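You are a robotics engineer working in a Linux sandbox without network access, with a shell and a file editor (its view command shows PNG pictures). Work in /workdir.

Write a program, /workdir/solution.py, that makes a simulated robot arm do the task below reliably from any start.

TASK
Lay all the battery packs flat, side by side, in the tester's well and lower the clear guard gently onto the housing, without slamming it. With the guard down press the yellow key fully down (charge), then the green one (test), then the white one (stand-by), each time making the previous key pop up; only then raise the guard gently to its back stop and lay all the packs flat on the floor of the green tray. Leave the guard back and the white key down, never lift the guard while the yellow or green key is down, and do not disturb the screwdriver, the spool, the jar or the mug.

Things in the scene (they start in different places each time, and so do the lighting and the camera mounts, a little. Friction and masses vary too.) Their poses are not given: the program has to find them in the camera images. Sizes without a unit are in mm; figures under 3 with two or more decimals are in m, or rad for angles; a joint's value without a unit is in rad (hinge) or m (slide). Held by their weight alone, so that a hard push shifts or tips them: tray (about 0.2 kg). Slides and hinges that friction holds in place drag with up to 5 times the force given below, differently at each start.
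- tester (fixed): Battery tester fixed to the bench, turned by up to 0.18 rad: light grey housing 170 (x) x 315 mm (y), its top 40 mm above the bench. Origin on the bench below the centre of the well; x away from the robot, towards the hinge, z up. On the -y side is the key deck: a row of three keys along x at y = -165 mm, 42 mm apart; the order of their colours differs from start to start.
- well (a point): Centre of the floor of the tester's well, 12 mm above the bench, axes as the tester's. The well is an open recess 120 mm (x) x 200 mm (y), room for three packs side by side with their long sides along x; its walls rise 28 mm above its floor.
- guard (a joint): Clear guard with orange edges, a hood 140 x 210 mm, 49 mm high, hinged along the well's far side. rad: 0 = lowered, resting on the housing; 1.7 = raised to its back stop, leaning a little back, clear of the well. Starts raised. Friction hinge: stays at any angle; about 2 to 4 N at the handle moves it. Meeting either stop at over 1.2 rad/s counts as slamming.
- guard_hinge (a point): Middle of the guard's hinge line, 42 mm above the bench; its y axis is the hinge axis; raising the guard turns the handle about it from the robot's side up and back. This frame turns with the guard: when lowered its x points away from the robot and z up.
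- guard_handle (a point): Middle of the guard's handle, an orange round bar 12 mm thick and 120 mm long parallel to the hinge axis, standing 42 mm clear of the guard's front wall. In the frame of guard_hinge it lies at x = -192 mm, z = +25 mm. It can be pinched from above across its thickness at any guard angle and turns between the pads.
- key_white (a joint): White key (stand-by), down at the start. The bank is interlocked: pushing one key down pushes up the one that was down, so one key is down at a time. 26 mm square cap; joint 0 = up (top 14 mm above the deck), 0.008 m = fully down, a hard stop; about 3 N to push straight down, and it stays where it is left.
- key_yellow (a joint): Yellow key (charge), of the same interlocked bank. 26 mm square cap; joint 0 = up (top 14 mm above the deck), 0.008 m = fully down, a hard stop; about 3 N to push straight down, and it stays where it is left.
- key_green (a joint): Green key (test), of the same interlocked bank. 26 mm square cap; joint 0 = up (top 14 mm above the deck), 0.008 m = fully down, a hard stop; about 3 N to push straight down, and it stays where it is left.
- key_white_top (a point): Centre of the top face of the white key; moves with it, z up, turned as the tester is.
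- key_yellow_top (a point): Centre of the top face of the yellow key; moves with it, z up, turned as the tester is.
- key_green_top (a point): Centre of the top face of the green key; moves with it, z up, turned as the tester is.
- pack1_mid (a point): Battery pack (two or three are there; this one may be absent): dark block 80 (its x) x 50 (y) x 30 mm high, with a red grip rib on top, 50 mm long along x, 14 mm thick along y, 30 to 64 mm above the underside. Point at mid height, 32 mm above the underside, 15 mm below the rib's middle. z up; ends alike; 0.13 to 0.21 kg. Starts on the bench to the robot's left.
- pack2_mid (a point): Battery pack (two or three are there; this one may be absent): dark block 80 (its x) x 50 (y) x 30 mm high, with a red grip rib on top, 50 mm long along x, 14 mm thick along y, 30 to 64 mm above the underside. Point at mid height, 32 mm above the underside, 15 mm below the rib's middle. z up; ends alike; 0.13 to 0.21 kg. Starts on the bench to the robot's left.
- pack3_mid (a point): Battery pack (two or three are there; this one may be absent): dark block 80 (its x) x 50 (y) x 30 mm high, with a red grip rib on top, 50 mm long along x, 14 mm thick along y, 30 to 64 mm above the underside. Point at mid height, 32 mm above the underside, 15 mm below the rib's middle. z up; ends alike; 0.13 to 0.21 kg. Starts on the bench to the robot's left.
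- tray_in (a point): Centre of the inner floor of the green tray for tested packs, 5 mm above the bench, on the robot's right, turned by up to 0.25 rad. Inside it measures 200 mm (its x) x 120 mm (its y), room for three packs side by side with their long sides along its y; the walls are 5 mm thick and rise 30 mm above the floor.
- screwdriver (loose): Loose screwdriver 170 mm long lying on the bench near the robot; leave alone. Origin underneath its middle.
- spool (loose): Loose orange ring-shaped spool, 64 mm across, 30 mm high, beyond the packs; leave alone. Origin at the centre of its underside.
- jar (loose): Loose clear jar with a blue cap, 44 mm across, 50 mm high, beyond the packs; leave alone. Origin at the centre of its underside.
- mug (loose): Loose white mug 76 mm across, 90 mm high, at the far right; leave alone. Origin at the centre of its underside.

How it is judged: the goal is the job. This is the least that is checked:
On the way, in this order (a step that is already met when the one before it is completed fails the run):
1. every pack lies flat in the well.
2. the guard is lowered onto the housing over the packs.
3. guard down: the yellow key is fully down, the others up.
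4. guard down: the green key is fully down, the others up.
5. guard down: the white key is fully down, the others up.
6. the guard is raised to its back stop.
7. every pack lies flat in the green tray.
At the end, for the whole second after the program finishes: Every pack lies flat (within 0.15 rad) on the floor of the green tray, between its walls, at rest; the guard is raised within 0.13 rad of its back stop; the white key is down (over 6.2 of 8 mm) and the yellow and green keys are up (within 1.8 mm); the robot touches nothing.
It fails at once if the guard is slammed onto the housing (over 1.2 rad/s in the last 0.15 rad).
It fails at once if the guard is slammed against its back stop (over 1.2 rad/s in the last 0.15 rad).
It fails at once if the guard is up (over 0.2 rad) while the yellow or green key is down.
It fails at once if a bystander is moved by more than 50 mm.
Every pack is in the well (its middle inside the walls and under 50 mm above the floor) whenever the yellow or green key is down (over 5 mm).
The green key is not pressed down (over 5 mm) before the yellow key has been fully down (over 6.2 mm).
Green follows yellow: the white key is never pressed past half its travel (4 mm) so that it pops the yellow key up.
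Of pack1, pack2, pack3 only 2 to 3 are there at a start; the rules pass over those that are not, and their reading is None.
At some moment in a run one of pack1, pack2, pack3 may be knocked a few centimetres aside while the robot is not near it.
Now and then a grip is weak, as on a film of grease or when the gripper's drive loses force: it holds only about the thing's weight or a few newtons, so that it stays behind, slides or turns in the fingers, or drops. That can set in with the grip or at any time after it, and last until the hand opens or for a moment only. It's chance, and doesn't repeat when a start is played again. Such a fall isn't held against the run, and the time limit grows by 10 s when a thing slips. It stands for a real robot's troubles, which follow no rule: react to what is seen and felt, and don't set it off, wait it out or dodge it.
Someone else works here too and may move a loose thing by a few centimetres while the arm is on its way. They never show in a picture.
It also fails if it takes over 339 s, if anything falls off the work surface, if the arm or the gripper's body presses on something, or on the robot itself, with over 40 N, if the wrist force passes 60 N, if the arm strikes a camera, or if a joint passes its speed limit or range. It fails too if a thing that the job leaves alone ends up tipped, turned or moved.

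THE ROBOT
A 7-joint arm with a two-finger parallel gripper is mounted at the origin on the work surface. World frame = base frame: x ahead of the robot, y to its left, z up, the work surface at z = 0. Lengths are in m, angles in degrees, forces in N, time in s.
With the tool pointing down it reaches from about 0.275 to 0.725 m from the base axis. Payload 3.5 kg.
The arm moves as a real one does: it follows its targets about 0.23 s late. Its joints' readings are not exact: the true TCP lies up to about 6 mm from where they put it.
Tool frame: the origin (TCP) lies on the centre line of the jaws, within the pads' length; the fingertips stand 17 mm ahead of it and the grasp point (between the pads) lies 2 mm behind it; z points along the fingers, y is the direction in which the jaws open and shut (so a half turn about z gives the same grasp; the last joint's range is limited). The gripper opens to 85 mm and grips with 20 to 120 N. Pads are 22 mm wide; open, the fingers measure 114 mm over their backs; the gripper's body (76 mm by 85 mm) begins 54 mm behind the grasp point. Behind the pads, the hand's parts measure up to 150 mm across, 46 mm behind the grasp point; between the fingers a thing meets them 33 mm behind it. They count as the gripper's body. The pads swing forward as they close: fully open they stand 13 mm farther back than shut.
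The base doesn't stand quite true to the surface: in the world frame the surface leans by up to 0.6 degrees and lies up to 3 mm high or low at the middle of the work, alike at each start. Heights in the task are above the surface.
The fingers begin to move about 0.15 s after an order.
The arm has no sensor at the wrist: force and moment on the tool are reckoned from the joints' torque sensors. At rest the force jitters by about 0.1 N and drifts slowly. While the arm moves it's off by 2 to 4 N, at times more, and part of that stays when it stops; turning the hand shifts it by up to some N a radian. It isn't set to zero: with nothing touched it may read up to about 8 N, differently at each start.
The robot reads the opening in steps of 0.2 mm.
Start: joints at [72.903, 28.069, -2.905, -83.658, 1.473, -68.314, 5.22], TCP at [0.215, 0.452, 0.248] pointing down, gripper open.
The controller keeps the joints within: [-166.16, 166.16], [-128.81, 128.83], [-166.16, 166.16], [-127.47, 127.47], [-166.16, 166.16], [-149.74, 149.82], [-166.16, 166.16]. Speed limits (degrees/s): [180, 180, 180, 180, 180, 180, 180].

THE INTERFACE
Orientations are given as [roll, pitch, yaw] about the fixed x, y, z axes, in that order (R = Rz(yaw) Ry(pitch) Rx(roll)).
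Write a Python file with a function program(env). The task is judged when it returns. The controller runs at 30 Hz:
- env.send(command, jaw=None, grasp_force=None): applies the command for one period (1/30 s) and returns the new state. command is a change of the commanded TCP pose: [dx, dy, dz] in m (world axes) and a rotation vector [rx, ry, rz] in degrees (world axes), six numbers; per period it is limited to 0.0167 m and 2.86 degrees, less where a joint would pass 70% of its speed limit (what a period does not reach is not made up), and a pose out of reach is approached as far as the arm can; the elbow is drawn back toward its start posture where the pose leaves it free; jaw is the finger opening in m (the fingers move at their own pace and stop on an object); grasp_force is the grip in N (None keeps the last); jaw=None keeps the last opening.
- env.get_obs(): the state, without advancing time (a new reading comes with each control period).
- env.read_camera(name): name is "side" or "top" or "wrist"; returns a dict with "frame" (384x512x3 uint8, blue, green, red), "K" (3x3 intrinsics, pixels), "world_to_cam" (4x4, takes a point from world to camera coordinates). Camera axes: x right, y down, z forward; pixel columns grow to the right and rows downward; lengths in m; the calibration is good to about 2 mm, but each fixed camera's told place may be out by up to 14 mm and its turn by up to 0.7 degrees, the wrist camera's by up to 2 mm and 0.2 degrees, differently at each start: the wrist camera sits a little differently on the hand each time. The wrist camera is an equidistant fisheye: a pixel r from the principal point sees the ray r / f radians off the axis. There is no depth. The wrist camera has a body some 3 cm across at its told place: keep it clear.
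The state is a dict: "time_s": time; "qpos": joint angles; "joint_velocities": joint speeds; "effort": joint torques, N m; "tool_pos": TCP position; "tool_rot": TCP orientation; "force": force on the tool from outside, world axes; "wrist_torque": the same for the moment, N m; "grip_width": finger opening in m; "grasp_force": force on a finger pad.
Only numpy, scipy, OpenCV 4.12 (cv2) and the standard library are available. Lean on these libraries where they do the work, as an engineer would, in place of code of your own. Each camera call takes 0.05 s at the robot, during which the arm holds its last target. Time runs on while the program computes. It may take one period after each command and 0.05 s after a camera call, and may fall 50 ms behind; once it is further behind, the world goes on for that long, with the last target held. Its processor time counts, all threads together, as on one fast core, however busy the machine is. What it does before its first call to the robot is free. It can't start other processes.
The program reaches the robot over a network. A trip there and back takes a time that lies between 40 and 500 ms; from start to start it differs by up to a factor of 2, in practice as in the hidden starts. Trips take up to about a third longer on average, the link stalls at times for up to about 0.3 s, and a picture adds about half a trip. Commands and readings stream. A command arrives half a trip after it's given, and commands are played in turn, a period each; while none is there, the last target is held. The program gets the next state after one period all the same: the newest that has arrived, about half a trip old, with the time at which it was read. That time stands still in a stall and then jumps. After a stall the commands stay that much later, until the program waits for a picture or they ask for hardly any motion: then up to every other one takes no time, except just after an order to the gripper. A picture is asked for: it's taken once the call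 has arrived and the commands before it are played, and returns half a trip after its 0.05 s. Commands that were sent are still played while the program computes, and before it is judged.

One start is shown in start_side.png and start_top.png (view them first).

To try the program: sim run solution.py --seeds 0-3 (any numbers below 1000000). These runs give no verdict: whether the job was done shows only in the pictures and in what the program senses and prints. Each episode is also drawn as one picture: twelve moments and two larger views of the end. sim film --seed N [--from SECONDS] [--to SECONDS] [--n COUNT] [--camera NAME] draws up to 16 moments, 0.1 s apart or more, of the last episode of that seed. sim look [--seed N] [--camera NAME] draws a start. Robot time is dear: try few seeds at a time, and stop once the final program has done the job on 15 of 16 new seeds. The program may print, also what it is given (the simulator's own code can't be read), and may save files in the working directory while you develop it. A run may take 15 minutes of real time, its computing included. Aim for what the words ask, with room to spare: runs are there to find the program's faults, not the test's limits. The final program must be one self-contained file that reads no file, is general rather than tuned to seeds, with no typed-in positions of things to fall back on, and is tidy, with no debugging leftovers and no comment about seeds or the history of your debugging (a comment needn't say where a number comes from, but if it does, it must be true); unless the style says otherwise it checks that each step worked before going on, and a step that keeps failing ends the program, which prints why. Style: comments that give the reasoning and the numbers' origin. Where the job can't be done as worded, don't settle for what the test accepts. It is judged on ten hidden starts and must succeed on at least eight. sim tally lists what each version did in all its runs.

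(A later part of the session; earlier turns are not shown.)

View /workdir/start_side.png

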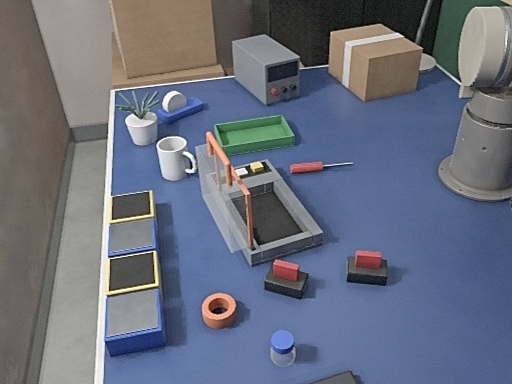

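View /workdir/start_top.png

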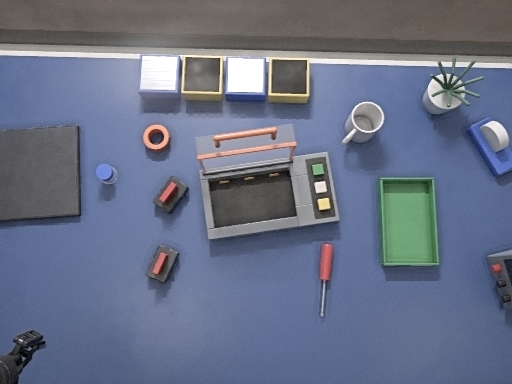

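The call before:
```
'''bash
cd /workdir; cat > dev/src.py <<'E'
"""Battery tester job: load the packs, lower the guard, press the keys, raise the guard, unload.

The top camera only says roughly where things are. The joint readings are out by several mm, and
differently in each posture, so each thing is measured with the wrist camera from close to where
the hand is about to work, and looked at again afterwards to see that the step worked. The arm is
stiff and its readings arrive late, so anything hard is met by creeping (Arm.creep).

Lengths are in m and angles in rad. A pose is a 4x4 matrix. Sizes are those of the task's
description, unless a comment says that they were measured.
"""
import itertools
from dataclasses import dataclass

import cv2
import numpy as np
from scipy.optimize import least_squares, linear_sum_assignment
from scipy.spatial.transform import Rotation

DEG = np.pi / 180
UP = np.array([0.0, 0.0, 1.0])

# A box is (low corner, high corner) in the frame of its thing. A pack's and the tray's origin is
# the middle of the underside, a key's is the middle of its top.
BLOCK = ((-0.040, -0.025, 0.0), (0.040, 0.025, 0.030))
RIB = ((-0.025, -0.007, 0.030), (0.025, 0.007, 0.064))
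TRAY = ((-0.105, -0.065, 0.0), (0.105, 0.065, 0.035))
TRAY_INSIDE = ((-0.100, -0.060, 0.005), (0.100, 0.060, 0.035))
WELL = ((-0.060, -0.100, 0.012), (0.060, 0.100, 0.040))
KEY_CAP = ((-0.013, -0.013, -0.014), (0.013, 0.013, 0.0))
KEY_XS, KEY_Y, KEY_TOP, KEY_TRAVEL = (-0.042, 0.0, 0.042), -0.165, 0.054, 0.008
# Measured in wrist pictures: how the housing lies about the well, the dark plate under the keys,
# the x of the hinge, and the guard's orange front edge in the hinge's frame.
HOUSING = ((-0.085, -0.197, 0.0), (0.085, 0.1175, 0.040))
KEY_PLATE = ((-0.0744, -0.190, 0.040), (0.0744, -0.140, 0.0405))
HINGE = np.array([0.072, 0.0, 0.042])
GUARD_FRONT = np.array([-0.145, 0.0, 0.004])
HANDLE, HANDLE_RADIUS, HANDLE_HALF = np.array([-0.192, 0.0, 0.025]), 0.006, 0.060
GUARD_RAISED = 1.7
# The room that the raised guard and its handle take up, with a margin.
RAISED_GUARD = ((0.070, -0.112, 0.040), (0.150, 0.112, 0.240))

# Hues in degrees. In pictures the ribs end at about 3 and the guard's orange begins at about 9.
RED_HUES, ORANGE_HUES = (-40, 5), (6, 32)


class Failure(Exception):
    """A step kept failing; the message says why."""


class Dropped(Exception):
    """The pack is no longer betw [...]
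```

    return [edge for edge in box_edges(box, eye) if edge[0][2] == box[1][2]]


# Outlines: each lists (cue, edges) for an eye given in the thing's frame.

def tester_outline(eye):
    """The housing's sides mirror the bench, so of the housing only top edges are used."""
    rim = ((*WELL[0][:2], WELL[1][2] - 1e-4), WELL[1])
    return [(warm, top_edges(HOUSING, eye)), (dark, box_edges(KEY_PLATE, eye) + box_edges(rim, eye))]


def tray_outline(eye):
    return [(green, box_edges(TRAY, eye))]


def key_outline(eye):
    """Only a cap's top edges show its depth. Being rounded, they seem 0.65 mm further in (measured)."""
    return [(bright, top_edges(trimmed(KEY_CAP, 0.00065), eye))]


def rib_outline(eye):
    """Being rounded, a rib's edges seem 0.3 mm further in (measured)."""
    return [(red, box_edges(trimmed(RIB, 0.0003), eye))]


def handle_outline(eye):
    """The bar's two sides and its ends, which pictures show to be half spheres beyond its 120 mm."""
    axis = np.array([0.0, 1.0, 0.0])
    side = HANDLE_RADIUS * unit(np.cross(axis, eye))
    edges = []
    for sign in (-1, 1):
        end = sign * HANDLE_HALF * axis
        edges.append((sign * side - end, sign * side + end, np.zeros(3)))
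        tip = sign * HANDLE_RADIUS * unit(np.cross(eye - end, side))
        arc = [end + np.cos(a) * tip + np.sin(a) * side for a in np.linspace(-1.2, 1.2, 7)]
        edges += [(a, b, end) for a, b in zip(arc, arc[1:])]
    return [(red, edges)]


def trace_edges(view, frame, cue, edges, reach):
    """Look across model edges every 4 mm, up to reach pixels either way, for where the cue falls most.

    Returns the model points for which an edge showed, the pixels where it did, and the normals.
    """
    points, ahead, inside = [], [], []
    for start, end, middle in edges:
        count = max(2, int(np.linalg.norm(end - start) / 0.004))
        along = start + np.outer((np.arange(count) + 1) / (count + 1), end - start)
        points.append(along)
        ahead.append(along + 1e-3 * unit(end - start))
        inside.append(along + 1e-3 * unit(middle - along))
    points = np.vstack(points)
    pixels, ahead, inside = (view.project(apply(frame, np.vstack(p))) for p in (points, ahead, inside))
    tangents = unit(ahead - pixels)
    normals = tangents[:, ::-1] * (1, -1)
    normals *= np.sign(np.sum(normals * (pixels - inside), axis=1, keepdims=True))
    steps = np.arange(-reach - 2, reach + 2.1, 0.5)
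    lines = pixels[:, None] + steps[:, None] * normals[:, None]
    profiles = sum(sample(view.bgr, lines + side * tangents[:, None]) for side in (-1, 0, 1)) / 3
    # Ribs and the handle are seen between the fingers; the black hand can't be taken for them.
    values, usable = cue(profiles), sample(view.inside if cue is red else view.clear, lines)
    falls = (values[:, 2:-6] - values[:, 6:-2]) * usable[:, :-8] * usable[:, 8:]
    # A cue is not linear in colour, so the edge is finally put at the centre of the colour change.
    window = falls.argmax(axis=1)[:, None] + np.arange(9)
    colours = np.take_along_axis(profiles, window[..., None], axis=1)
    change = np.einsum("nkc,nc->nk", np.diff(colours, axis=1), colours[:, -1] - colours[:, 0])
    weights = np.maximum(change, 0) ** 2 + 1e-9
    offsets = np.sum(weights * (steps[window[:, :-1]] + 0.25), axis=1) / weights.sum(axis=1)
    shown = falls.max(axis=1) > 0.07
    return points[shown], (pixels + offsets[:, None] * normals)[shown], normals[shown]


def refine(guess, sigma, misfit):
    """The pose near guess that makes misfit(pose) small; misfits well over 1 count little.

    sigma says how far guess may be out along and about its own axes; 0 holds that freedom.
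    """
    sigma = np.array(sigma, float)
    free = sigma > 0

    def moved(x):
        change = np.zeros(6)
        change[free] = x * sigma[free]
        return guess @ pose(change[:3], change[3:])

    def residuals(x):
        errors = misfit(moved(x))
        return np.r_[np.sign(errors) * np.sqrt(np.log1p(errors ** 2)), x]

    return moved(least_squares(residuals, np.zeros(free.sum()), method="lm", ftol=1e-3, max_nfev=100).x)


def fit_outline(view, outline, guess, sigma, reaches):
    """Fit a thing's pose to its edges; returns it with the number of edge points that agree."""
    frame, agreeing = guess, 0
    for reach in reaches:
        parts = outline(local(frame, view.eye))
        traced = [trace_edges(view, frame, cue, edges, reach) for cue, edges in parts if edges]
        points, pixels, normals = (np.vstack(part) for part in zip(*traced))

        def misfit(trial):
            return np.sum((view.project(apply(trial, points)) - pixels) * normals, axis=1)

        # Wide searches are judged more leniently, so that a few wrong edges don't hold a poor guess.
        frame = refine(guess, sigma, lambda trial: misfit(trial) * 3 / reach)
        agreeing = int(np.sum(np.abs(misfit(frame)) < 1.2))
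    return frame, agreeing


def outside_by(view, frame, box, rays):
    """By how many pixels each ray misses the box's outline; negative within it."""
    middle = unit(rays.mean(axis=0))
    across = unit(np.cross(middle, (1.0, 0.0, 0.0)))
    towards = apply(frame, corners(box)) - view.eye
    flat = towards @ np.c_[across, np.cross(middle, across)] / (towards @ middle)[:, None]
    hull = towards[cv2.convexHull(flat.astype(np.float32), returnPoints=False)[:, 0]]
    return view.focal * (rays @ unit(np.cross(np.roll(hull, -1, axis=0), hull)).T).max(axis=1)


def rib_misfit(view, frame, rays):
    """Pixels between rays and the outline of what shows of a rib; from below, the block hides some."""
    misfit = outside_by(view, frame, RIB, rays)
    if local(frame, view.eye)[2] < BLOCK[1][2]:
        misfit = np.maximum(misfit, -outside_by(view, frame, BLOCK, rays))
    return misfit


def tumbled_poses(views, near):
    """Poses, in any attitude, that explain a red patch in both views, as (rms misfit, pose)."""
    found = []
    for outlines in itertools.product(*(view.red_outlines(300, 6000) for view in views)):
        rays = [view.rays(outline) for view, outline in zip(views, outlines)]
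        first, second = (unit(bundle.mean(axis=0)) for bundle in rays)
        lengths = np.linalg.lstsq(np.c_[first, -second], views[1].eye - views[0].eye, rcond=None)[0]
        middle = views[0].eye + lengths[0] * first
        apart = np.linalg.norm(views[1].eye + lengths[1] * second - middle)
        if apart > 0.01 or not -0.01 < middle[2] < 0.13 or not near(middle):
            continue

        def misfit(trial):
            return np.concatenate([rib_misfit(view, trial, bundle) for view, bundle in zip(views, rays)])

        yaw = long_axis(views[0].on_level(outlines[0], middle[2]))[1]
        tips = [(0.0, 0.0, 0.0)] + [sign * angle * axis for sign in (-1, 1) for angle in (0.7, 1.8)
                                    for axis in np.eye(3)[:2]]
        for turn, tip in itertools.product((yaw, yaw + np.pi / 2), tips):
            guess = pose(middle, turn * UP) @ pose(rotvec=tip) @ pose(-np.mean(RIB, axis=0))
            frame = refine(guess, (0.03, 0.03, 0.03, 1, 1, 1), lambda trial: misfit(trial) / 3)
            found.append((np.sqrt(np.mean(misfit(frame) ** 2)), frame))
    return found


# --------------------------------------------------------------------------------------- arm

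PERIOD = 1 / 30
FINGERTIP = 0.017
# Fitted to the robot's own readings of its joints and its TCP.
SHOULDER_HEIGHT, UPPER_ARM, FOREARM, WRIST_TO_TCP = 0.345, 0.417, 0.331, 0.344


def hand_pose(point, yaw, tilt=0.0, lean=0.0):
    """The hand pointing down, with its camera side towards yaw.

    tilt swings the wrist away from the camera side; lean swings it to the right of that side.
    """
    return pose(point, yaw * UP) @ pose(rotvec=(np.pi + lean, 0.0, 0.0)) @ pose(rotvec=(0.0, tilt, 0.0))


def within_reach(hand):
    """Whether the arm, elbow up, can take the pose well away from joint limits and singularities."""
    wrist = hand[:3, 3] - WRIST_TO_TCP * hand[:3, 2] - SHOULDER_HEIGHT * UP
    stretch = np.linalg.norm(wrist)
    if not 0.355 < stretch < 0.72:  # the elbow's limit allows 0.34, the straight arm 0.75
        return False
    sideways = unit(np.cross(UP, wrist))
    droop = np.arccos((stretch ** 2 + FOREARM ** 2 - UPPER_ARM ** 2) / (2 * stretch * FOREARM))
    forearm = Rotation.from_rotvec(droop * sideways).apply(unit(wrist))
    bend_axis = np.cross(forearm, hand[:3, 2])
    twists = np.arccos(np.clip([unit(bend_axis) @ sideways, -unit(bend_axis) @ hand[:3, 1]], -1, 1))
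    return np.linalg.norm(bend_axis) > np.sin(10 * DEG) and twists.max() < 140 * DEG


def smooth_steps(duration):
    """Shares of a move, one per period, that start and end at rest."""
    u = np.linspace(0, 1, int(duration / PERIOD) + 2)[1:]
    return u * u * (3 - 2 * u)


class Arm:
    """Motion and sensing. Keeps the commanded pose, of which the controller only takes changes."""

    def __init__(self, env):
        self.env = env
        self.state = env.get_obs()
        self.target = self.tcp

    @property
    def tcp(self):
        turn = Rotation.from_euler("xyz", self.state["tool_rot"], degrees=True)
        return pose(self.state["tool_pos"], turn.as_rotvec())

    @property
    def force(self):
        return np.array(self.state["force"])

    @property
    def width(self):
        return self.state["grip_width"]

    @property
    def time(self):
        return self.state["time_s"]

    def step(self, target, jaw=None, grip=None):
        change = np.r_[target[:3, 3] - self.target[:3, 3], turn_between(self.target, target) / DEG]
        self.state = self.env.send(change, jaw, grip)
        self.target = target

    def hold(self, seconds):
        for _ in range(round(seconds / PERIOD)):
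            self.step(self.target)

    def move(self, goal, speed=0.2, watch=None):
        """A straight move at a mean speed; watch() is called each period and may raise."""
        distance = np.linalg.norm(goal[:3, 3] - self.target[:3, 3])
        turn = np.linalg.norm(turn_between(self.target, goal))
        # Peak rates are 1.5 times the mean and stay within the controller's limits per period.
        # The square root keeps the acceleration of short moves within 1 m/s2.
        duration = max(distance / speed, turn / (45 * DEG), np.sqrt(6 * distance))
        for target in between(self.target, goal, smooth_steps(duration)):
            self.step(target)
            if watch is not None:
                watch()

    def settle(self):
        """Wait out the delay of the link and the arm, then until the readings show rest."""
        start = self.time
        while self.time < start + 0.6 or (np.abs(self.state["joint_velocities"]).max() > 0.7 and self.time < start + 2):
            self.step(self.target)

    def snapshot(self):
        view = View(self.env.read_camera("wrist"), wrist=True)
        self.state = self.env.get_obs()
        return view

    def look(self):
        """A wrist picture at rest. Also writes off whatever part of the commands was not carried out."""
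        self.hold(0.5)
        view = self.snapshot()
        if np.linalg.norm(self.tcp[:3, 3] - self.target[:3, 3]) > 0.002:
            self.hold(0.7)
            view = self.snapshot()
            DBG(f"   resync {np.round((self.tcp[:3,3]-self.target[:3,3])*1000,1)} {np.round(self.state['qpos'])}")
            self.target = self.tcp
        return view

    def order_jaw(self, width, grip=None):
        self.step(self.target, width, grip)

    def set_jaw(self, width, grip=None):
        """Order an opening and wait, 2 s at most, until the fingers have moved and stopped."""
        first = self.width
        self.order_jaw(width, grip)
        last, since = first, self.time
        for _ in range(round(2 / PERIOD)):
            self.step(self.target)
            if abs(self.width - last) > 3e-4:
                last, since = self.width, self.time
            elif abs(last - first) > 0.002 and self.time - since > 0.15:
                return

    def mean_force(self):
        readings = []
        for _ in range(5):
            self.step(self.target)
            readings.append(self.force)
        return np.mean(readings, axis=0)

    def creep(self, direction, travel, free_force, push, lead, watch=None):
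        """From rest, advance until something pushes back with push N; returns whether it did.

        Against the bench the force rises by about 35 N per mm (measured), and a reading comes half
        a second after its command. So the command is kept within lead of the last position read,
        which bounds the force however late that reading is. Held up, it gains only lead in 2 s.
        """
        start, origin, sent = self.target, self.tcp[:3, 3], 0.0
        while sent < travel + lead:
            reached = (self.tcp[:3, 3] - origin) @ direction
            if (free_force - self.force) @ direction > push:
                self.step(shifted(start, max(reached, sent - lead) * direction))
                return True
            sent += np.clip(reached + lead - sent, 0.5 * lead * PERIOD, 4 * lead * PERIOD)
            self.step(shifted(start, sent * direction))
            if watch is not None:
                watch()
        return False


# ------------------------------------------------------------------------------------- scene

# The well and the tray are both "bays": 120 x 200 mm floors with three slots along y.
WELL_BAY, TRAY_BAY = "well", "tray"
BAY_HALF = np.array([0.060, 0.100])
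SLOTS = (-0.0625, 0.0, 0.0625)  # equal gaps of 12.5 mm
SLOT_X = -0.004  # a little away from the raised guard


@dataclass(eq=False)
class Pack:
    frame: np.ndarray
    flat: bool = True  # False until it has been seen to lie flat again

    @property
    def point(self):
        return self.frame[:3, 3]


class Scene:
    """What is known of the tester, the tray and the packs, first from the top camera."""

    def __init__(self, top):
        middle = top.on_level(top.centre, 0.0)
        self.tester, tester_match = match_tester(top, middle, 0.4, np.linspace(-0.2, 0.2, 9))
        self.tray, tray_match = match_tray(top, middle, 0.5, np.linspace(-0.3, 0.3, 7))
        if min(tester_match, tray_match) < 0.45:
            raise Failure("the top camera does not show both the tester and the tray")
        self.packs = []
        for pixels in top.red_outlines(40, 600):
            outline = top.on_level(pixels, np.mean(RIB, axis=0)[2])
            point = outline.mean(axis=0) * (1, 1, 0)
            axis, yaw = long_axis(outline)
            # The screwdriver's handle is red too, but longer, and not to the left of the tester.
            if 0.038 < np.ptp(outline @ axis) < 0.075 and local(self.tester, point)[1] > HOUSING[1][1]:
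                self.packs.append(Pack(pose(point, yaw * UP)))
        if not 2 <= len(self.packs) <= 3:
            raise Failure(f"the top camera shows {len(self.packs)} packs")
        # Where the packs began, the bench is known to be free of bystanders.
        self.spots = [pack.point for pack in self.packs]

    def floor(self, bay):
        if bay == WELL_BAY:
            return self.tester @ pose(WELL[0][2] * UP)
        return self.tray @ pose(TRAY_INSIDE[0][2] * UP, -np.pi / 2 * UP)

    def bay_at(self, point):
        for bay in (WELL_BAY, TRAY_BAY):
            if np.all(np.abs(local(self.floor(bay), point)[:2]) < BAY_HALF):
                return bay
        return None

    def on_ground(self, point):
        """The point of the bench, or of a bay's floor, under a point."""
        bay = self.bay_at(point)
        if bay is None:
            return np.array([point[0], point[1], self.tester[2, 3]])
        return apply(self.floor(bay), local(self.floor(bay), point) * (1, 1, 0))

    def footprint(self, pack, bay):
        return local(self.floor(bay), apply(pack.frame, corners(BLOCK)))[:, :2]

    def lies_in(self, pack, bay):
        """The 5 mm allow for the measuring error of a pack that touches a wall."""
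        return pack.flat and bool(np.all(np.abs(self.footprint(pack, bay)) < BAY_HALF + 0.005))

    def others_in(self, bay, pack):
        return [other for other in self.packs if other is not pack and self.bay_at(other.point) == bay]

    def free_slot(self, bay, pack):
        """The first slot that, shifted a little if need be, leaves 5 mm to the other packs."""
        taken = [self.footprint(other, bay)[:, 1] for other in self.others_in(bay, pack)]
        room = BLOCK[1][1] + 0.005
        for slot, shift in itertools.product(SLOTS, (0.0, 0.003, -0.003, 0.006, -0.006)):
            if all(slot + shift - room > span.max() or slot + shift + room < span.min() for span in taken):
                return self.floor(bay) @ pose((SLOT_X, slot + shift, 0.0))
        return None

    def solids(self, pack):
        """(frame, box) of the low things that are in this pack's way."""
        keys = [np.add(KEY_CAP, (x, KEY_Y, KEY_TOP)) for x in KEY_XS]
        return ([(self.tester, box) for box in hollowed(HOUSING, WELL) + keys]
                + [(self.tray, box) for box in hollowed(TRAY, TRAY_INSIDE)]
                + [(other.frame, box) for other in self.packs if other is not pack for box in (BLOCK, RIB)])

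    def clearance(self, points, pack):
        """Each point's distance from the nearest known thing other than the pack and the bench."""
        solids = self.solids(pack) + [(self.tester, RAISED_GUARD)]
        return np.min([box_distance(box, local(frame, points)) for frame, box in solids], axis=0)

    def carry_height(self, pack, waypoints):
        """15 mm over whatever is within a pack's radius of the way: low, so that a fall is short."""
        way = np.vstack([np.linspace(a, b, 40) for a, b in zip(waypoints, waypoints[1:])])
        tops = [apply(self.tester, HOUSING[1][2] * UP)[2]]
        for frame, box in self.solids(pack):
            if box_distance(box, local(frame, way) * (1, 1, 0) + box[1][2] * UP).min() < 0.05:
                tops.append(apply(frame, corners(box))[:, 2].max())
        return max(tops) + 0.015

    def locate_tester(self, view):
        """The top camera's pose may be out by some 30 mm, so the plan is matched once more first."""
        rough, _ = match_tester(view, self.tester[:3, 3], 0.045, yaw_of(self.tester) + np.linspace(-0.08, 0.08, 7))
        self.tester, agreeing = fit_outline(view, tester_outline, rough, (0.01, 0.01, 0.01, 0.003, 0.003, 0.03), (10, 5, 3))
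        DBG(f"tester {np.round(self.tester[:3,3]*1000,1)} {Rotation.from_matrix(self.tester[:3,:3]).as_euler('xyz',degrees=True).round(2)} {_:.2f} {agreeing}")
        return agreeing > 200  # of about 450

    def locate_tray(self, view):
        rough, match = match_tray(view, self.tray[:3, 3], 0.07, np.linspace(-0.5, 0.5, 21))
        tray, agreeing = fit_outline(view, tray_outline, rough, (0.01, 0.01, 0.01, 0.002, 0.002, 0.03), (10, 5, 3))
        DBG(f"tray {np.round(tray[:3,3]*1000,1)} {Rotation.from_matrix(tray[:3,:3]).as_euler('xyz',degrees=True).round(2)} {match:.2f} {agreeing}")
        if match > 0.3:
            self.tray = tray
        return agreeing > 100  # of about 170

    def flat_ribs(self, view):
        """Poses of the packs whose rib shows whole and has the outline of a pack lying flat.

        A rib is too small for its size to give its distance well, so the height is the ground's.
        """
        frames = []
        for pixels in view.red_outlines(400, 6000):
            rays, outline = view.rays(pixels), view.on_level(pixels, np.mean(RIB, axis=0)[2])
            frame = pose(outline.mean(axis=0), long_axis(outline)[1] * UP)
            for _ in range(2):
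                frame[:3, 3] = self.on_ground(frame[:3, 3])
                frame = refine(frame, (0.03, 0.03, 0, 0, 0, 1), lambda trial: rib_misfit(view, trial, rays) / 2)
            misfit = rib_misfit(view, frame, rays)
            if misfit.std() < 1.6 and abs(misfit.mean()) < 2.5:
                frame, agreeing = fit_outline(view, rib_outline, frame, (0.005, 0.005, 0.0007, 0, 0, 0.1), (3,))
                if agreeing >= 18:  # of 30 to 45
                    frames.append(frame)
                DBG(f"   blob {np.round(frame[:3,3]*1000,1)} {yaw_of(frame)/DEG:.1f} {misfit.mean():.2f} {misfit.std():.2f} {agreeing}")
        return frames

    def update_packs(self, view, held=None):
        """Give the flat packs in view, each within 0.1 m of where it was, their new poses; returns them."""
        packs, frames = [pack for pack in self.packs if pack is not held], self.flat_ribs(view)
        gaps = np.array([[np.linalg.norm(frame[:2, 3] - pack.point[:2]) for frame in frames] for pack in packs])
        seen = []
        for i, j in zip(*linear_sum_assignment(np.minimum(gaps, 0.1) ** 2)):
            if gaps[i, j] < 0.1:
                packs[i].frame = frames[j]
                seen.append(packs[i])
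        return seen

    def unchanged(self, bay, view, held):
        """Whether the bay and the packs in it, partly hidden by the hand, are where they were."""
        checks = [(other.frame, rib_outline, 20) for other in self.others_in(bay, held)]
        if bay == TRAY_BAY:
            checks.append((self.tray, tray_outline, 50))
        for known, outline, needed in checks:
            frame, agreeing = fit_outline(view, outline, known, (0.003, 0.003, 0, 0, 0, 0.03), (6, 3))
            DBG(f"   {outline.__name__} again {np.round((frame[:3,3]-known[:3,3])*1000,1)} {agreeing}")
            if agreeing < needed or np.linalg.norm(frame[:3, 3] - known[:3, 3]) > 0.005:
                return False
        return True

    def locate_tumbled(self, views, pack):
        """Find the pack's pose in any attitude from two views; returns whether that worked."""
        def near(point):
            others = [other for other in self.packs if other is not pack and other.flat]
            return (np.linalg.norm(point[:2] - pack.point[:2]) < 0.15
                    and all(box_distance(RIB, local(other.frame, point)) > 0.01 for other in others))

        def doubt(fit):
            """A rib looks alike from both ends; its block must be dark and not inside anything."""
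            misfit, frame = fit
            block = apply(frame, lattice(trimmed(BLOCK, 0.005), 0.02))
            sunk = np.maximum(-self.clearance(block, pack), self.tester[2, 3] - block[:, 2]).clip(0).mean()
            light = np.mean([bright(sample(view.bgr, view.project(block)[None])) for view in views])
            return misfit + 3 * light + 500 * sunk

        fits = [fit for fit in tumbled_poses(views, near) if fit[0] < 2.0]
        DBG("\n".join(f"      fit {f[0]:.2f} {doubt(f):.2f} {np.round(f[1][:3,3]*1000)} {f[1][:3,2].round(2)} {f[1][:3,0].round(2)}" for f in sorted(fits,key=doubt)[:6]))
        if fits:
            pack.frame = min(fits, key=doubt)[1]
        return bool(fits)


# ------------------------------------------------------------------------------------- packs

TRIES = 4
# With the hand upright its camera would reach the raised guard, and the last joint can't turn it
# to the other side. So the hand is tilted towards the robot; more so for a pack in the well, which
# may have been knocked towards the guard.
PACK_TILT, WELL_TILT = 13 * DEG, 18 * DEG
GRIP_HEIGHT = 0.057  # TCP over a pack's underside: the fingertips stay 8 mm over the block
LOOK_HEIGHT = 0.125  # TCP over the ground: the fingertips pass 30 mm over packs in the well
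PACK_JAW, PACK_GRIP = 0.040, 25  # the open fingers fit between packs that touch; a pack weighs 2 N


def say(arm, text):
    print(f"{arm.time:6.1f} s  {text}")


def hand_points(opening, camera):
    """Points, in the tool frame, that fill the fingers and the rest of the hand with its camera."""
    half = opening / 2
    fingers = [lattice(((-0.011, side * half, -0.02), (0.011, side * (half + 0.015), FINGERTIP)), 0.008) for side in (-1, 1)]
    rest = [lattice(((-0.020, -0.070, -0.06), (0.020, 0.070, -0.035)), 0.02),
            lattice(((-0.045, -0.045, -0.30), (0.045, 0.045, -0.060)), 0.045),
            corners((camera - 0.017, camera + 0.017))]
    return np.vstack(fingers), np.vstack(rest)


class PackMover:
    """Gets the packs into a bay, also after they have been knocked aside, have slipped or fallen."""

    def __init__(self, arm, scene):
        self.arm, self.scene = arm, scene
        self.drops = 0

    def route(self, start, goal):
        """Poses on the way to goal; the raised guard is passed level with the well's middle or nearer."""
        tester = self.scene.tester
        ends = [local(tester, end[:3, 3]) for end in (start, goal)]
        if ends[0][1] * ends[1][1] > 0 and min(abs(y) for _, y, _ in ends) > 0.17:
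            return [goal]
        return [shifted(end, -x * tester[:3, 0]) for end, (x, y, _) in zip((start, goal), ends)
                if x > 0.01 and abs(y) > 0.12] + [goal]

    def travel(self, goal, speed=0.2, watch=None):
        for waypoint in self.route(self.arm.target, goal):
            self.arm.move(waypoint, speed, watch)

    def view_bay(self, bay, watch=None):
        """From here neither the hand nor a pack in it hides any of the bay's ribs."""
        floor = self.scene.floor(bay)
        self.travel(hand_pose(apply(floor, (-0.085, -0.025, 0.135)), yaw_of(floor), PACK_TILT), watch=watch)
        return self.arm.look()

    def survey(self, bay, held=None):
        """Look the bay over; a pack that should be in it and does not show is no longer counted flat."""
        for _ in range(TRIES):
            view = self.view_bay(bay, None if held is None else self.watch_grip)
            if bay == WELL_BAY or self.scene.locate_tray(view):
                break
        else:
            raise Failure("the tray cannot be made out")
        seen = self.scene.update_packs(view, held)
        for pack in self.scene.others_in(bay, held):
            if pack not in seen:
                pack.flat = False

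    def watch_grip(self):
        if self.arm.width < RIB[1][1]:
            raise Dropped

    def grasp_pose(self, pack):
        """Across the rib. Of the two grasps, the one with the camera away from the base suits the last joint."""
        outward = np.arctan2(pack.point[1], pack.point[0])
        tilt = WELL_TILT if self.scene.bay_at(pack.point) == WELL_BAY else PACK_TILT
        return hand_pose(pack.point + GRIP_HEIGHT * UP, outward + half_turn(yaw_of(pack.frame) - outward), tilt)

    def pick(self, pack):
        """Grip the pack; returns the hand's pose, or None if the pack has to be looked for again."""
        arm = self.arm
        arm.order_jaw(PACK_JAW)
        grasp = self.grasp_pose(pack)
        self.travel(shifted(grasp, (LOOK_HEIGHT - GRIP_HEIGHT) * UP - 0.04 * unit(grasp[:3, 0] * (1, 1, 0))))
        pack.flat = pack in self.scene.update_packs(arm.look())
        if not pack.flat:
            return None
        # A last look, with the fingertips just over the rib, shows that nobody has moved it since.
        expected = pack.point
        arm.move(shifted(self.grasp_pose(pack), 0.045 * UP))
        pack.flat = pack in self.scene.update_packs(arm.look())
        DBG(f"   second look {pack.flat} {np.round((pack.point-expected)*1000,1)}")
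        if not pack.flat or np.linalg.norm(pack.point - expected) > 0.008:
            arm.move(shifted(arm.target, 0.025 * UP))
            return None
        grasp = self.grasp_pose(pack)
        arm.move(grasp, 0.05)
        if self.close_on(2 * RIB[1][1], PACK_GRIP):
            return grasp
        self.let_go(PACK_JAW)
        return None

    def close_on(self, thickness, grip):
        self.arm.hold(0.2)
        self.arm.set_jaw(0.0, grip)
        DBG(f"   grip {self.arm.width:.4f} {self.arm.state['grasp_force']:.1f}")
        return abs(self.arm.width - thickness) < 0.004

    def let_go(self, opening):
        self.arm.set_jaw(opening)
        self.arm.move(shifted(self.arm.target, (LOOK_HEIGHT - GRIP_HEIGHT) * UP))

    def rib_ends(self, view, in_hand):
        """Where the red ends along the top of a rib that was gripped at the pose in_hand."""
        along = np.arange(-0.05, 0.0501, 0.0004)
        top = np.stack(np.meshgrid(along, np.linspace(-0.005, 0.005, 11), [RIB[1][2]]), axis=-1)[:, :, 0]
        found = sample(view.mask(RED_HUES), view.project(apply(self.arm.tcp @ in_hand, top))).sum(axis=0) >= 2
        gaps = along[cv2.dilate(found.astype(np.uint8), np.ones((9, 1), np.uint8))[:, 0] == 0]
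        return np.array([gaps[gaps <= 0].max(initial=along[0]), gaps[gaps >= 0].min(initial=along[-1])])

    def set_down(self, hand, doubt):
        """Lower the pack to the hand pose, creeping from doubt above it until the ground is felt."""
        arm = self.arm
        arm.move(shifted(hand, doubt * UP), 0.06, self.watch_grip)
        arm.settle()
        touched = arm.creep(-UP, doubt + 0.004, arm.mean_force(), 5, 0.001)
        DBG(f"   put {touched} {(arm.tcp[2,3]-hand[2,3])*1000:.1f}")

    def transfer(self, pack, bay):
        """Try to move a flat pack to a free slot of the bay; if that goes wrong, put it back."""
        arm, scene = self.arm, self.scene
        grasp = self.pick(pack)
        if grasp is None:
            return
        source = pose(pack.point, yaw_of(grasp) * UP)
        in_hand = np.linalg.inv(grasp) @ source
        gripped = self.rib_ends(arm.snapshot(), in_hand)

        def hand_for(place):
            return pose(place[:3, 3], yaw_of(place) * UP) @ np.linalg.inv(in_hand)

        def has_slipped(view):
            """A slide of about 5 mm moves the rib's near end by 3 mm in the picture."""
            self.watch_grip()
            DBG(f"   in hand {np.round((self.rib_ends(view, in_hand)-gripped)*1000,1)} g {arm.state['grasp_force']:.1f}")
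            return np.abs(self.rib_ends(view, in_hand) - gripped).max() > 0.003

        def height_for(place):
            way = [arm.target] + self.route(arm.target, hand_for(place))
            return scene.carry_height(pack, [hand[:3, 3] for hand in way]) + GRIP_HEIGHT

        def hover(place, height):
            self.travel(at_height(hand_for(place), height), 0.15, self.watch_grip)
            return arm.look()

        place = scene.free_slot(bay, pack)
        height = height_for(source if place is None else place)
        arm.move(at_height(arm.target, height), 0.1, self.watch_grip)
        arm.hold(0.3)
        slipped = has_slipped(arm.snapshot())
        if slipped or place is None:
            say(arm, "putting the pack back: " + ("it has slipped in the fingers" if slipped else "no room for it"))
            place = source
        else:
            view = hover(place, height)
            if not scene.unchanged(bay, view, pack):
                say(arm, f"something has moved at the {bay}")
                height = max(height, scene.floor(bay)[2, 3] + RIB[1][2] + 0.012 + GRIP_HEIGHT)  # over the ribs
                arm.move(at_height(arm.target, height), watch=self.watch_grip)
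                self.survey(bay, pack)
                place = scene.free_slot(bay, pack)
                if place is None or not all(other.flat for other in scene.packs):
                    say(arm, "putting the pack back: no room for it")
                    place = source
                view = hover(place, max(height, height_for(place)))
            slipped = has_slipped(view)
        # The pads overlap the rib by 25 mm, so a pack that is still held has slid less than that.
        self.set_down(hand_for(place), min(0.030, arm.target[2, 3] - hand_for(place)[2, 3]) if slipped else 0.005)
        pack.frame, pack.flat = place, not slipped
        self.let_go(PACK_JAW)
        say(arm, f"laid a pack down: {scene.bay_at(pack.point) or 'bench'}")

    def inspect(self, pack):
        """Look at a doubtful pack from both sides; returns whether it needs setting upright."""
        self.arm.order_jaw(PACK_JAW)
        for spread, back in ((0.06, 0.075), (0.045, 0.11), (0.08, 0.06)):
            yaw = 0.5 * np.arctan2(pack.point[1], pack.point[0])
            centre, views, places = pose(pack.point * (1, 1, 0), yaw * UP), [], []
            for side in (-1, 1):
                self.travel(hand_pose(apply(centre, (-back, side * spread - 0.025, 0.17)), yaw, PACK_TILT))
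                views.append(self.arm.look())
                if pack in self.scene.update_packs(views[-1]):
                    places.append(pack.point)
            # From one side a leaning rib can look like an upright one, but not from both.
            if len(places) == 2 and np.linalg.norm(places[0] - places[1]) < 0.006:
                pack.flat = True
                return False
            if self.scene.locate_tumbled(views, pack):
                pack.flat = pack.frame[2, 2] > np.cos(8 * DEG) and pack.point[2] - self.scene.on_ground(pack.point)[2] < 0.008
                return not pack.flat
        raise Failure("a pack cannot be found")

    def rescue_plans(self, pack, camera):
        """Ways to take a tumbled pack by its rib to a free spot of the bench, the best first.

        The jaws close across the rib or on its ends, at any tilt. If no hand pose suits both the pack
        as it lies and the pack upright, it is only moved to the spot, where there is room for a second go.
        Yields (rib width, opening, grasp, release).
        """
        scene = self.scene

        def has_room(hand, points):
            fingers, rest = (apply(hand, part) for part in points)
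            # Bystanders are not located, so the hand's body also stays above the low ones.
            return (fingers[:, 2].min() > scene.tester[2, 3] + 0.003 and scene.clearance(fingers, pack).min() > 0.002
                    and rest[:, 2].min() > 0.033 and scene.clearance(rest, pack).min() > 0.006)

        def slant(hand):
            return np.arccos(-hand[2, 2])

        solid = np.vstack([corners(BLOCK), corners(RIB)])
        plans = []
        for quarter, tilt in itertools.product(range(4), np.arange(-60, 61, 15) * DEG):
            width = 2 * RIB[1][0] if quarter % 2 else 2 * RIB[1][1]
            held = hand_pose(0.054 * UP, quarter * np.pi / 2, tilt)
            grasp, points = pack.frame @ held, hand_points(width + 0.022, camera)
            if not within_reach(grasp) or not has_room(grasp, points):
                continue
            for spot, turn, upright in itertools.product(scene.spots, np.arange(12) * np.pi / 6, (True, False)):
                place = pose(scene.on_ground(spot), turn * UP)
                if not upright:
                    place[:3, :3] = place[:3, :3] @ pack.frame[:3, :3]
                    place[2, 3] -= (solid @ place[2, :3]).min()
                release = place @ held
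                cost = (slant(grasp) ** 2 + slant(release) ** 2 + 0.1 * np.linalg.norm(turn_between(grasp, release))
                        + 0.2 * (quarter % 2) + np.linalg.norm(spot - pack.point))
                # Left lying, the rib should point along the circle round the base: then the reach suits.
                cost += 0.0 if upright else 10 + 3 * abs(place[:3, 2] @ unit(spot))
                plans.append((cost, width, points, grasp, place, release))
        for _, width, points, grasp, place, release in sorted(plans, key=lambda plan: plan[0]):
            if not within_reach(release) or scene.clearance(apply(place, lattice(BLOCK, 0.02)), pack).min() < 0.025:
                continue
            stops = [self.arm.target, *self.rescue_stops(grasp, release)]
            way = [hand for a, b in zip(stops, stops[1:]) for hand in between(a, b, np.linspace(0.1, 1, 10))]
            if all(within_reach(hand) for hand in way[3:]) and all(has_room(hand, points) for hand in way):
                yield width, width + 0.022, grasp, release

    @staticmethod
    def rescue_stops(grasp, release):
        """The hand's poses in turn. At 0.17 m a pack in any attitude passes over the other packs."""
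        over_grasp, over_release = at_height(grasp, 0.17), at_height(release, 0.17)
        rest = hand_pose(over_release[:3, 3], np.arctan2(release[1, 3], release[0, 3]))
        return [over_grasp, grasp @ pose(-0.04 * UP), grasp, over_grasp, over_release, release,
                release @ pose(-0.04 * UP), over_release, rest]

    def rescue(self, pack):
        """Take a pack that does not lie flat on the ground to the bench, from where it is picked as usual."""
        arm = self.arm
        say(arm, f"a pack lies askew, tipped by {np.arccos(pack.frame[2, 2]) / DEG:.0f} degrees")
        plan = next(self.rescue_plans(pack, local(arm.tcp, arm.snapshot().eye)), None)
        if plan is None:
            raise Failure("a fallen pack lies where the hand cannot take it")
        width, opening, grasp, release = plan
        DBG(f"   plan {width} {grasp[:3,3].round(3)} z {grasp[:3,2].round(2)} x {grasp[:3,0].round(2)} -> {release[:3,3].round(3)} z {release[:3,2].round(2)} x {release[:3,0].round(2)}")
        over_grasp, before, _, _, over_release, _, *way_out = self.rescue_stops(grasp, release)
        arm.order_jaw(opening)
        for hand in (over_grasp, before):
            arm.move(hand, 0.12)
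            arm.look()
        if np.linalg.norm(arm.tcp[:3, 3] - before[:3, 3]) > 0.005:
            arm.move(over_grasp)
            return
        arm.move(grasp, 0.03)
        # Held sideways, a pack's weight turns it in the pads, so the grip is firmer.
        if not self.close_on(width, 50):
            arm.set_jaw(opening)
            arm.move(before)
            arm.move(over_grasp)
            return
        for hand in (over_grasp, over_release):
            arm.move(hand, 0.1, self.watch_grip)
        arm.look()
        self.set_down(release, 0.015)
        pack.frame = pose(self.scene.on_ground(release[:3, 3]))
        arm.set_jaw(opening)
        for hand in way_out:
            arm.move(hand, 0.12)

    def next_pack(self, bay):
        """The pack to deal with next, or None if all are believed to lie in the bay."""
        scene = self.scene
        waiting = [pack for pack in scene.packs if not scene.lies_in(pack, bay)]
        if not waiting:
            return None
        # Doubtful ones first; then the nearest, so that no pack is carried over another.
        pack = min(waiting, key=lambda pack: (pack.flat, np.linalg.norm(pack.point - scene.floor(bay)[:3, 3])))
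        if not pack.flat or scene.free_slot(bay, pack) is not None:
            return pack
        # To make room, the pack in the bay that is furthest off a slot is laid again.
        return max(scene.others_in(bay, pack),
                   key=lambda other: min(np.abs(scene.footprint(other, bay)[:, 1] - slot).max() for slot in SLOTS))

    def fill(self, bay):
        """Go on until a look at the bay, with nothing moved since, has shown every pack flat in it."""
        arm, surveyed = self.arm, False
        for _ in range(len(self.scene.packs) + 3 * TRIES):
            pack = self.next_pack(bay)
            if pack is None and surveyed:
                say(arm, f"all {len(self.scene.packs)} packs lie flat in the {bay}")
                return
            try:
                if pack is None:
                    self.survey(bay)
                    surveyed = True
                elif pack.flat:
                    surveyed = False
                    self.transfer(pack, bay)
                elif self.inspect(pack):
                    surveyed = False
                    self.rescue(pack)
            except Dropped:
                say(arm, "the pack has slipped out of the fingers")
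                self.drops += 1
                pack.frame, pack.flat = pose(self.scene.on_ground(arm.tcp[:3, 3])), False
                arm.order_jaw(PACK_JAW)
                arm.move(at_height(arm.target, max(0.17, arm.target[2, 3])))
        raise Failure(f"the packs could not all be laid in the {bay}")


# ---------------------------------------------------------------------------- guard and keys

HANDLE_JAW, HANDLE_GRIP = 0.032, 35  # the open fingers fit between the handle and the hood
GUARD_LEAN = 10 * DEG  # towards the robot: the raised handle is at the end of an upright hand's reach


class Controls:
    """Works the guard and the keys, with the jaws along the tester's x and the camera on the keys' side."""

    def __init__(self, arm, tester):
        self.arm = arm
        self.tester = tester
        self.keys = None
        self.guard_drag = 0.0

    def hand_at(self, point, lean=0.0):
        return hand_pose(point, yaw_of(self.tester) - np.pi / 2, lean=lean)

    def key_down(self):
        """The colour of the key that is down with the other two up, or None.

        The keys are seen at a slant, so that their depth shows. The tester is measured afresh from
        here too, as the joints' errors differ with the hand turned this way.
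        """
        self.arm.move(self.hand_at(apply(self.tester, (-0.11, -0.13, 0.13))))
        for _ in range(TRIES):
            view = self.arm.look()
            tester, agreeing = fit_outline(view, tester_outline, self.tester, (0.004, 0.004, 0.004, 0, 0, 0.01), (7, 4, 3))
            if agreeing > 80:  # of about 160
                break
        else:
            raise Failure("the key deck cannot be made out")
        DBG(f"deck {np.round((tester[:3,3]-self.tester[:3,3])*1000,1)} {agreeing}")
        self.tester = tester
        if self.keys is None:
            patches = [lattice(((x - 0.005, KEY_Y - 0.005, 0.05), (x + 0.005, KEY_Y + 0.005, 0.05)), 0.003) for x in KEY_XS]
            colours = np.median(sample(view.bgr, view.project(apply(tester, patches))), axis=1)
            greenest = int(np.argmax(green(colours)))
            white, yellow = sorted({0, 1, 2} - {greenest}, key=lambda i: warm(colours[i]))
            self.keys = {"yellow": KEY_XS[yellow], "green": KEY_XS[greenest], "white": KEY_XS[white]}
            DBG(f"{self.keys} {green(colours).round(2)} {warm(colours).round(2)}")
        depths = {}
        for colour, x in self.keys.items():
            halfway = tester @ pose((x, KEY_Y, KEY_TOP - KEY_TRAVEL / 2))
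            top, _ = fit_outline(view, key_outline, halfway, (0, 0, 0.01, 0, 0, 0), (5, 3))
            depths[colour] = KEY_TOP - local(tester, top[:3, 3])[2]
        DBG(f"keys { {k: round(float(v)*1000,1) for k,v in depths.items()} }")
        # A depth is seen to within about 1.5 mm.
        _, second, deepest = sorted(depths, key=depths.get)
        return deepest if depths[deepest] > KEY_TRAVEL - 0.003 and depths[second] < 0.003 else None

    def press(self, colour):
        """Push a key to its hard stop with the closed fingers, and see that it alone is down."""
        arm = self.arm
        for attempt in range(TRIES):
            top = self.hand_at(apply(self.tester, (self.keys[colour], KEY_Y, KEY_TOP + FINGERTIP)))
            arm.move(shifted(top, 0.03 * UP))
            arm.move(shifted(top, 0.005 * UP))
            arm.settle()
            free = arm.mean_force()
            # The first 3 mm are safely short of the stop, and show how hard the key drags.
            arm.move(shifted(top, -0.003 * UP), 0.008)
            arm.settle()
            drag = max(arm.mean_force()[2] - free[2], 3.0)
            stopped = arm.creep(-UP, 0.009, free, min(drag + 10 + 5 * attempt, 32), 0.001)
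            DBG(f"press drag {drag:.1f} {stopped} depth {(top[2,3]-arm.tcp[2,3])*1000:.1f}")
            arm.move(shifted(top, 0.04 * UP))
            if self.key_down() == colour and stopped:
                say(arm, f"the {colour} key is down, the others are up")
                return
        raise Failure(f"the {colour} key does not stay down alone")

    def find_handle(self, angle):
        """The handle's middle, seen from just above where it would be at the guard angle expected."""
        # The handle and the guard's front edge are both orange bars; only together do they tell the angle.
        bars = [centre + (0.0, y, 0.0) for centre, half in ((HANDLE, HANDLE_HALF), (GUARD_FRONT, 0.1))
                for y in np.linspace(-half, half, 13)]
        angles = np.arange(-0.03, GUARD_RAISED + 0.04, 0.01)
        points = np.array([apply(self.tester @ pose(HINGE, (0.0, a, 0.0)), bars) for a in angles])
        for _ in range(TRIES):
            self.arm.move(self.hand_at(handle_pose(self.tester, angle)[:3, 3], GUARD_LEAN) @ pose((-0.03, 0.0, -0.065)))
            view = self.arm.look()
            orange = sample(view.mask(ORANGE_HUES), view.project(points)).mean(axis=1)
            # Where several angles look alike, the expected one is favoured.
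            seen = angles[np.argmax(np.convolve(orange, np.ones(3) / 3, "same") - 0.2 * np.abs(angles - angle))]
            guess = handle_pose(self.tester, seen)
            handle, agreeing = fit_outline(view, handle_outline, guess, (0.01, 0.01, 0.01, 0, 0, 0.01), (14, 6, 3))
            DBG(f"handle scan {seen:.2f} {orange.max():.2f} {np.round(local(guess, handle[:3,3])*1000,1)} {agreeing} angle {guard_angle(self.tester, handle[:3,3]):.3f}")
            if agreeing > 40 and abs(seen - angle) < 0.15:  # of about 80
                return handle[:3, 3]
            angle = np.clip(seen, 0.0, GUARD_RAISED)
        raise Failure("the guard's handle cannot be made out")

    def swing(self, point, goal):
        """Pinch the handle at point and take it to the stop at goal; returns the angle, and if the stop was felt."""
        arm, tester = self.arm, self.tester
        start, lowering = guard_angle(tester, point), goal == 0.0
        # As the bar turns it rolls along the pads by about 10 mm (measured): towards the palm while
        # lowering, towards the tips while raising. It is pinched so that it has room for that.
        depth = (0.006 if lowering else -0.003) * UP
        grasp = self.hand_at(point + depth, GUARD_LEAN)
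        arm.move(grasp @ pose(-0.04 * UP))
        arm.move(grasp, 0.05)
        arm.settle()
        free = arm.mean_force()
        arm.set_jaw(0.0, HANDLE_GRIP)
        DBG(f"handle grip {arm.width:.4f} {np.round(arm.force-free,1)}")

        sense = -1.0 if lowering else 1.0
        sweep = max(sense * (goal - start) - 0.03, 0.0)  # the last 6 mm are crept
        error = point - handle_pose(tester, start)[:3, 3]
        hinge, axis = apply(tester, HINGE), tester[:3, 1]
        give, drags, stopped = np.zeros(2), [], False
        # At a mean of 0.22 rad/s the peak is about a quarter of a slam, and the ends are slower still.
        for share in smooth_steps(sweep / 0.22 + 0.5):
            turned = share * sweep
            on_arc = handle_pose(tester, start + sense * turned)[:3, 3]
            radial = unit(on_arc - hinge)
            tangent = sense * np.cross(axis, radial)
            load = arm.force - free
            if abs(arm.width - 2 * HANDLE_RADIUS) > 0.005 or np.linalg.norm(load) > 38:
                say(arm, "the handle has slipped, or the guard binds: letting go")
                DBG(f"{arm.width} {load}")
                break
            # The hand yields to forces across the arc that exceed the 4 N error of the reading.
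            across = np.array([load @ radial, load @ axis])
            give += (across - np.clip(across, -4, 4)) * 7e-5 * PERIOD
            drags.append(-load @ tangent)
            offset = depth + (1 - turned / GUARD_RAISED) * error + give[0] * radial + give[1] * axis
            arm.step(self.hand_at(on_arc + offset, GUARD_LEAN))
        else:
            arm.settle()
            self.guard_drag = max(self.guard_drag, np.median(drags))
            # Sideways, at the back stop, the arm gives about 1 mm in 5 N (measured), which allows more lead.
            stopped = arm.creep(tangent, 0.022, free, self.guard_drag + 10, 0.0013 if lowering else 0.003)
            DBG(f"swing drag {np.median(drags):.1f} give {give*1000} {stopped} {guard_angle(tester, arm.tcp[:3,3]):.3f}")
        reached = guard_angle(tester, arm.tcp[:3, 3])
        arm.set_jaw(HANDLE_JAW)
        arm.move(arm.target @ pose(-0.05 * UP))
        return np.clip(reached, 0.0, GUARD_RAISED), stopped

    def move_guard(self, start, goal):
        """Swing the guard from one stop to the other, until the stop has been both felt and seen."""
        self.arm.order_jaw(HANDLE_JAW)
        point = self.find_handle(start)
        for _ in range(TRIES):
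            angle, stopped = self.swing(point, goal)
            point = self.find_handle(angle)
            if stopped and abs(guard_angle(self.tester, point) - goal) < 0.04:
                say(self.arm, "the guard is " + ("down" if goal == 0.0 else "at its back stop"))
                return
        raise Failure("the guard does not reach its stop")

    def pass_guard(self):
        """In front of the raised guard and higher than its handle."""
        self.arm.move(self.hand_at(apply(self.tester, (-0.02, -0.03, 0.30)), GUARD_LEAN))

    def shut_fingers(self):
        self.arm.order_jaw(0.0, 60)


# --------------------------------------------------------------------------------------- job

def do_job(env):
    arm = Arm(env)
    scene = Scene(View(env.read_camera("top"), wrist=False))
    mover = PackMover(arm, scene)
    if not any(scene.locate_tester(mover.view_bay(WELL_BAY)) for _ in range(TRIES)):
        raise Failure("the tester cannot be made out")
    mover.fill(WELL_BAY)

    controls = Controls(arm, scene.tester)
    controls.key_down()
    controls.pass_guard()
    controls.move_guard(GUARD_RAISED, 0.0)
    controls.shut_fingers()
    controls.key_down()
    for colour in ("yellow", "green", "white"):
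        controls.press(colour)
    controls.move_guard(0.0, GUARD_RAISED)
    controls.pass_guard()

    mover.drops = 0
    mover.survey(TRAY_BAY)
    mover.fill(TRAY_BAY)
    # The way to the tray leads over the keys, so a pack that fell may have nudged one.
    if mover.drops:
        controls.shut_fingers()
        if controls.key_down() != "white":
            controls.press("white")
        mover.fill(TRAY_BAY)
    say(arm, "done")


def program(env):
    try:
        do_job(env)
    except Failure as failure:
        print(f"Stopped: {failure}")
E
cat > dev/build.sh <<'E'
cd /workdir; (cat dev/src.py; echo "DBG=print") > dev/sol.py; cat dev/sol.py dev/rec.py > dev/run.py
E
sh dev/build.sh; python3 - <<'E'
import sys,glob,pickle,time; sys.path.insert(0,'/workdir/dev')
from load import *
from sol import *
np.set_printoptions(precision=2,suppress=True,linewidth=200)
for f in sorted(glob.glob('/workdir/data/starts/*')):
    s=Scene(View(pickle.load(open(f,'rb'))['top'],False)); print(len(s.packs),end=' ')
log,pics=load(63503)
s=Scene(View(pics[0][1],False)); s.locate_tester(View(pics[2][1],True))
for i in [3,4,8,9,10,11,14,15,16,20,22]:
    t=time.time(); print(i,len(s.flat_ribs(View(pics[i][1],True))),time.time()-t)
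print(s.update_packs(View(pics[28][1],True)))
a=Arm.__new__(Arm); m=PackMover(a,s)
for i in [5,6,7,17,18,19]:
    a.state=pics[i][2]; ih=np.linalg.inv(hand_pose((0,0,GRIP_HEIGHT),0,PACK_TILT)); print(i,m.rib_ends(View(pics[i][1],True),ih)*1000)
bad=0
for l in log[::30]:
    a.state=l[3]
    if not within_reach(a.tcp): bad+=1; print(l[3]['qpos'].round(),a.tcp[:3,3])
E
```

```text
3 2 3 3 2 2 3 2 2 2 2 3 3 3 3 2 3 2 2 2 tester [579.2  38.3  -1. ] [-0.06 -0.17 -6.69] 0.67 367
   blob [599.8 228.7  -0.9] 29.5 0.49 0.59 46
3 1 0.04428982734680176
   blob [599.7 228.5  -1.3] 30.9 -0.63 0.69 31
4 1 0.05059027671813965
   blob [419.8 238.3  -1. ] -33.4 0.26 0.78 44
8 1 0.044261932373046875
   blob [419.5 238.4  -1.2] -34.2 -0.13 0.46 44
9 1 0.0808250904083252
   blob [419.3 237.9  -1.1] -34.2 -0.37 0.56 29
10 1 0.048099517822265625
   blob [420.1 238.2  -1.1] -33.6 -0.46 0.76 37
11 1 0.05155134201049805
   blob [418.2 237.4  -1. ] -34.8 -0.24 0.34 40
14 1 0.07005524635314941
   blob [418.3 237.2  -1. ] -34.3 -0.57 0.50 35
15 1 0.04578137397766113
   blob [418.7 237.3  -1.2] -34.0 -1.03 0.57 37
16 1 0.05504417419433594
   blob [568.3 -22.7  11.2] -7.0 0.57 0.54 46
20 1 0.12801051139831543
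   blob [568.4 -22.8  11.2] -7.0 0.56 0.49 46
   blob [577.5  38.6  11. ] -6.1 0.68 0.60 46
22 2 0.1130220890045166
[]
5 [-25.6  32.4]
6 [-24.8  33.2]
7 [-25.6  31.6]
17 [-24.8  32.8]
18 [-24.8  32.8]
19 [-24.4  32.4]
```

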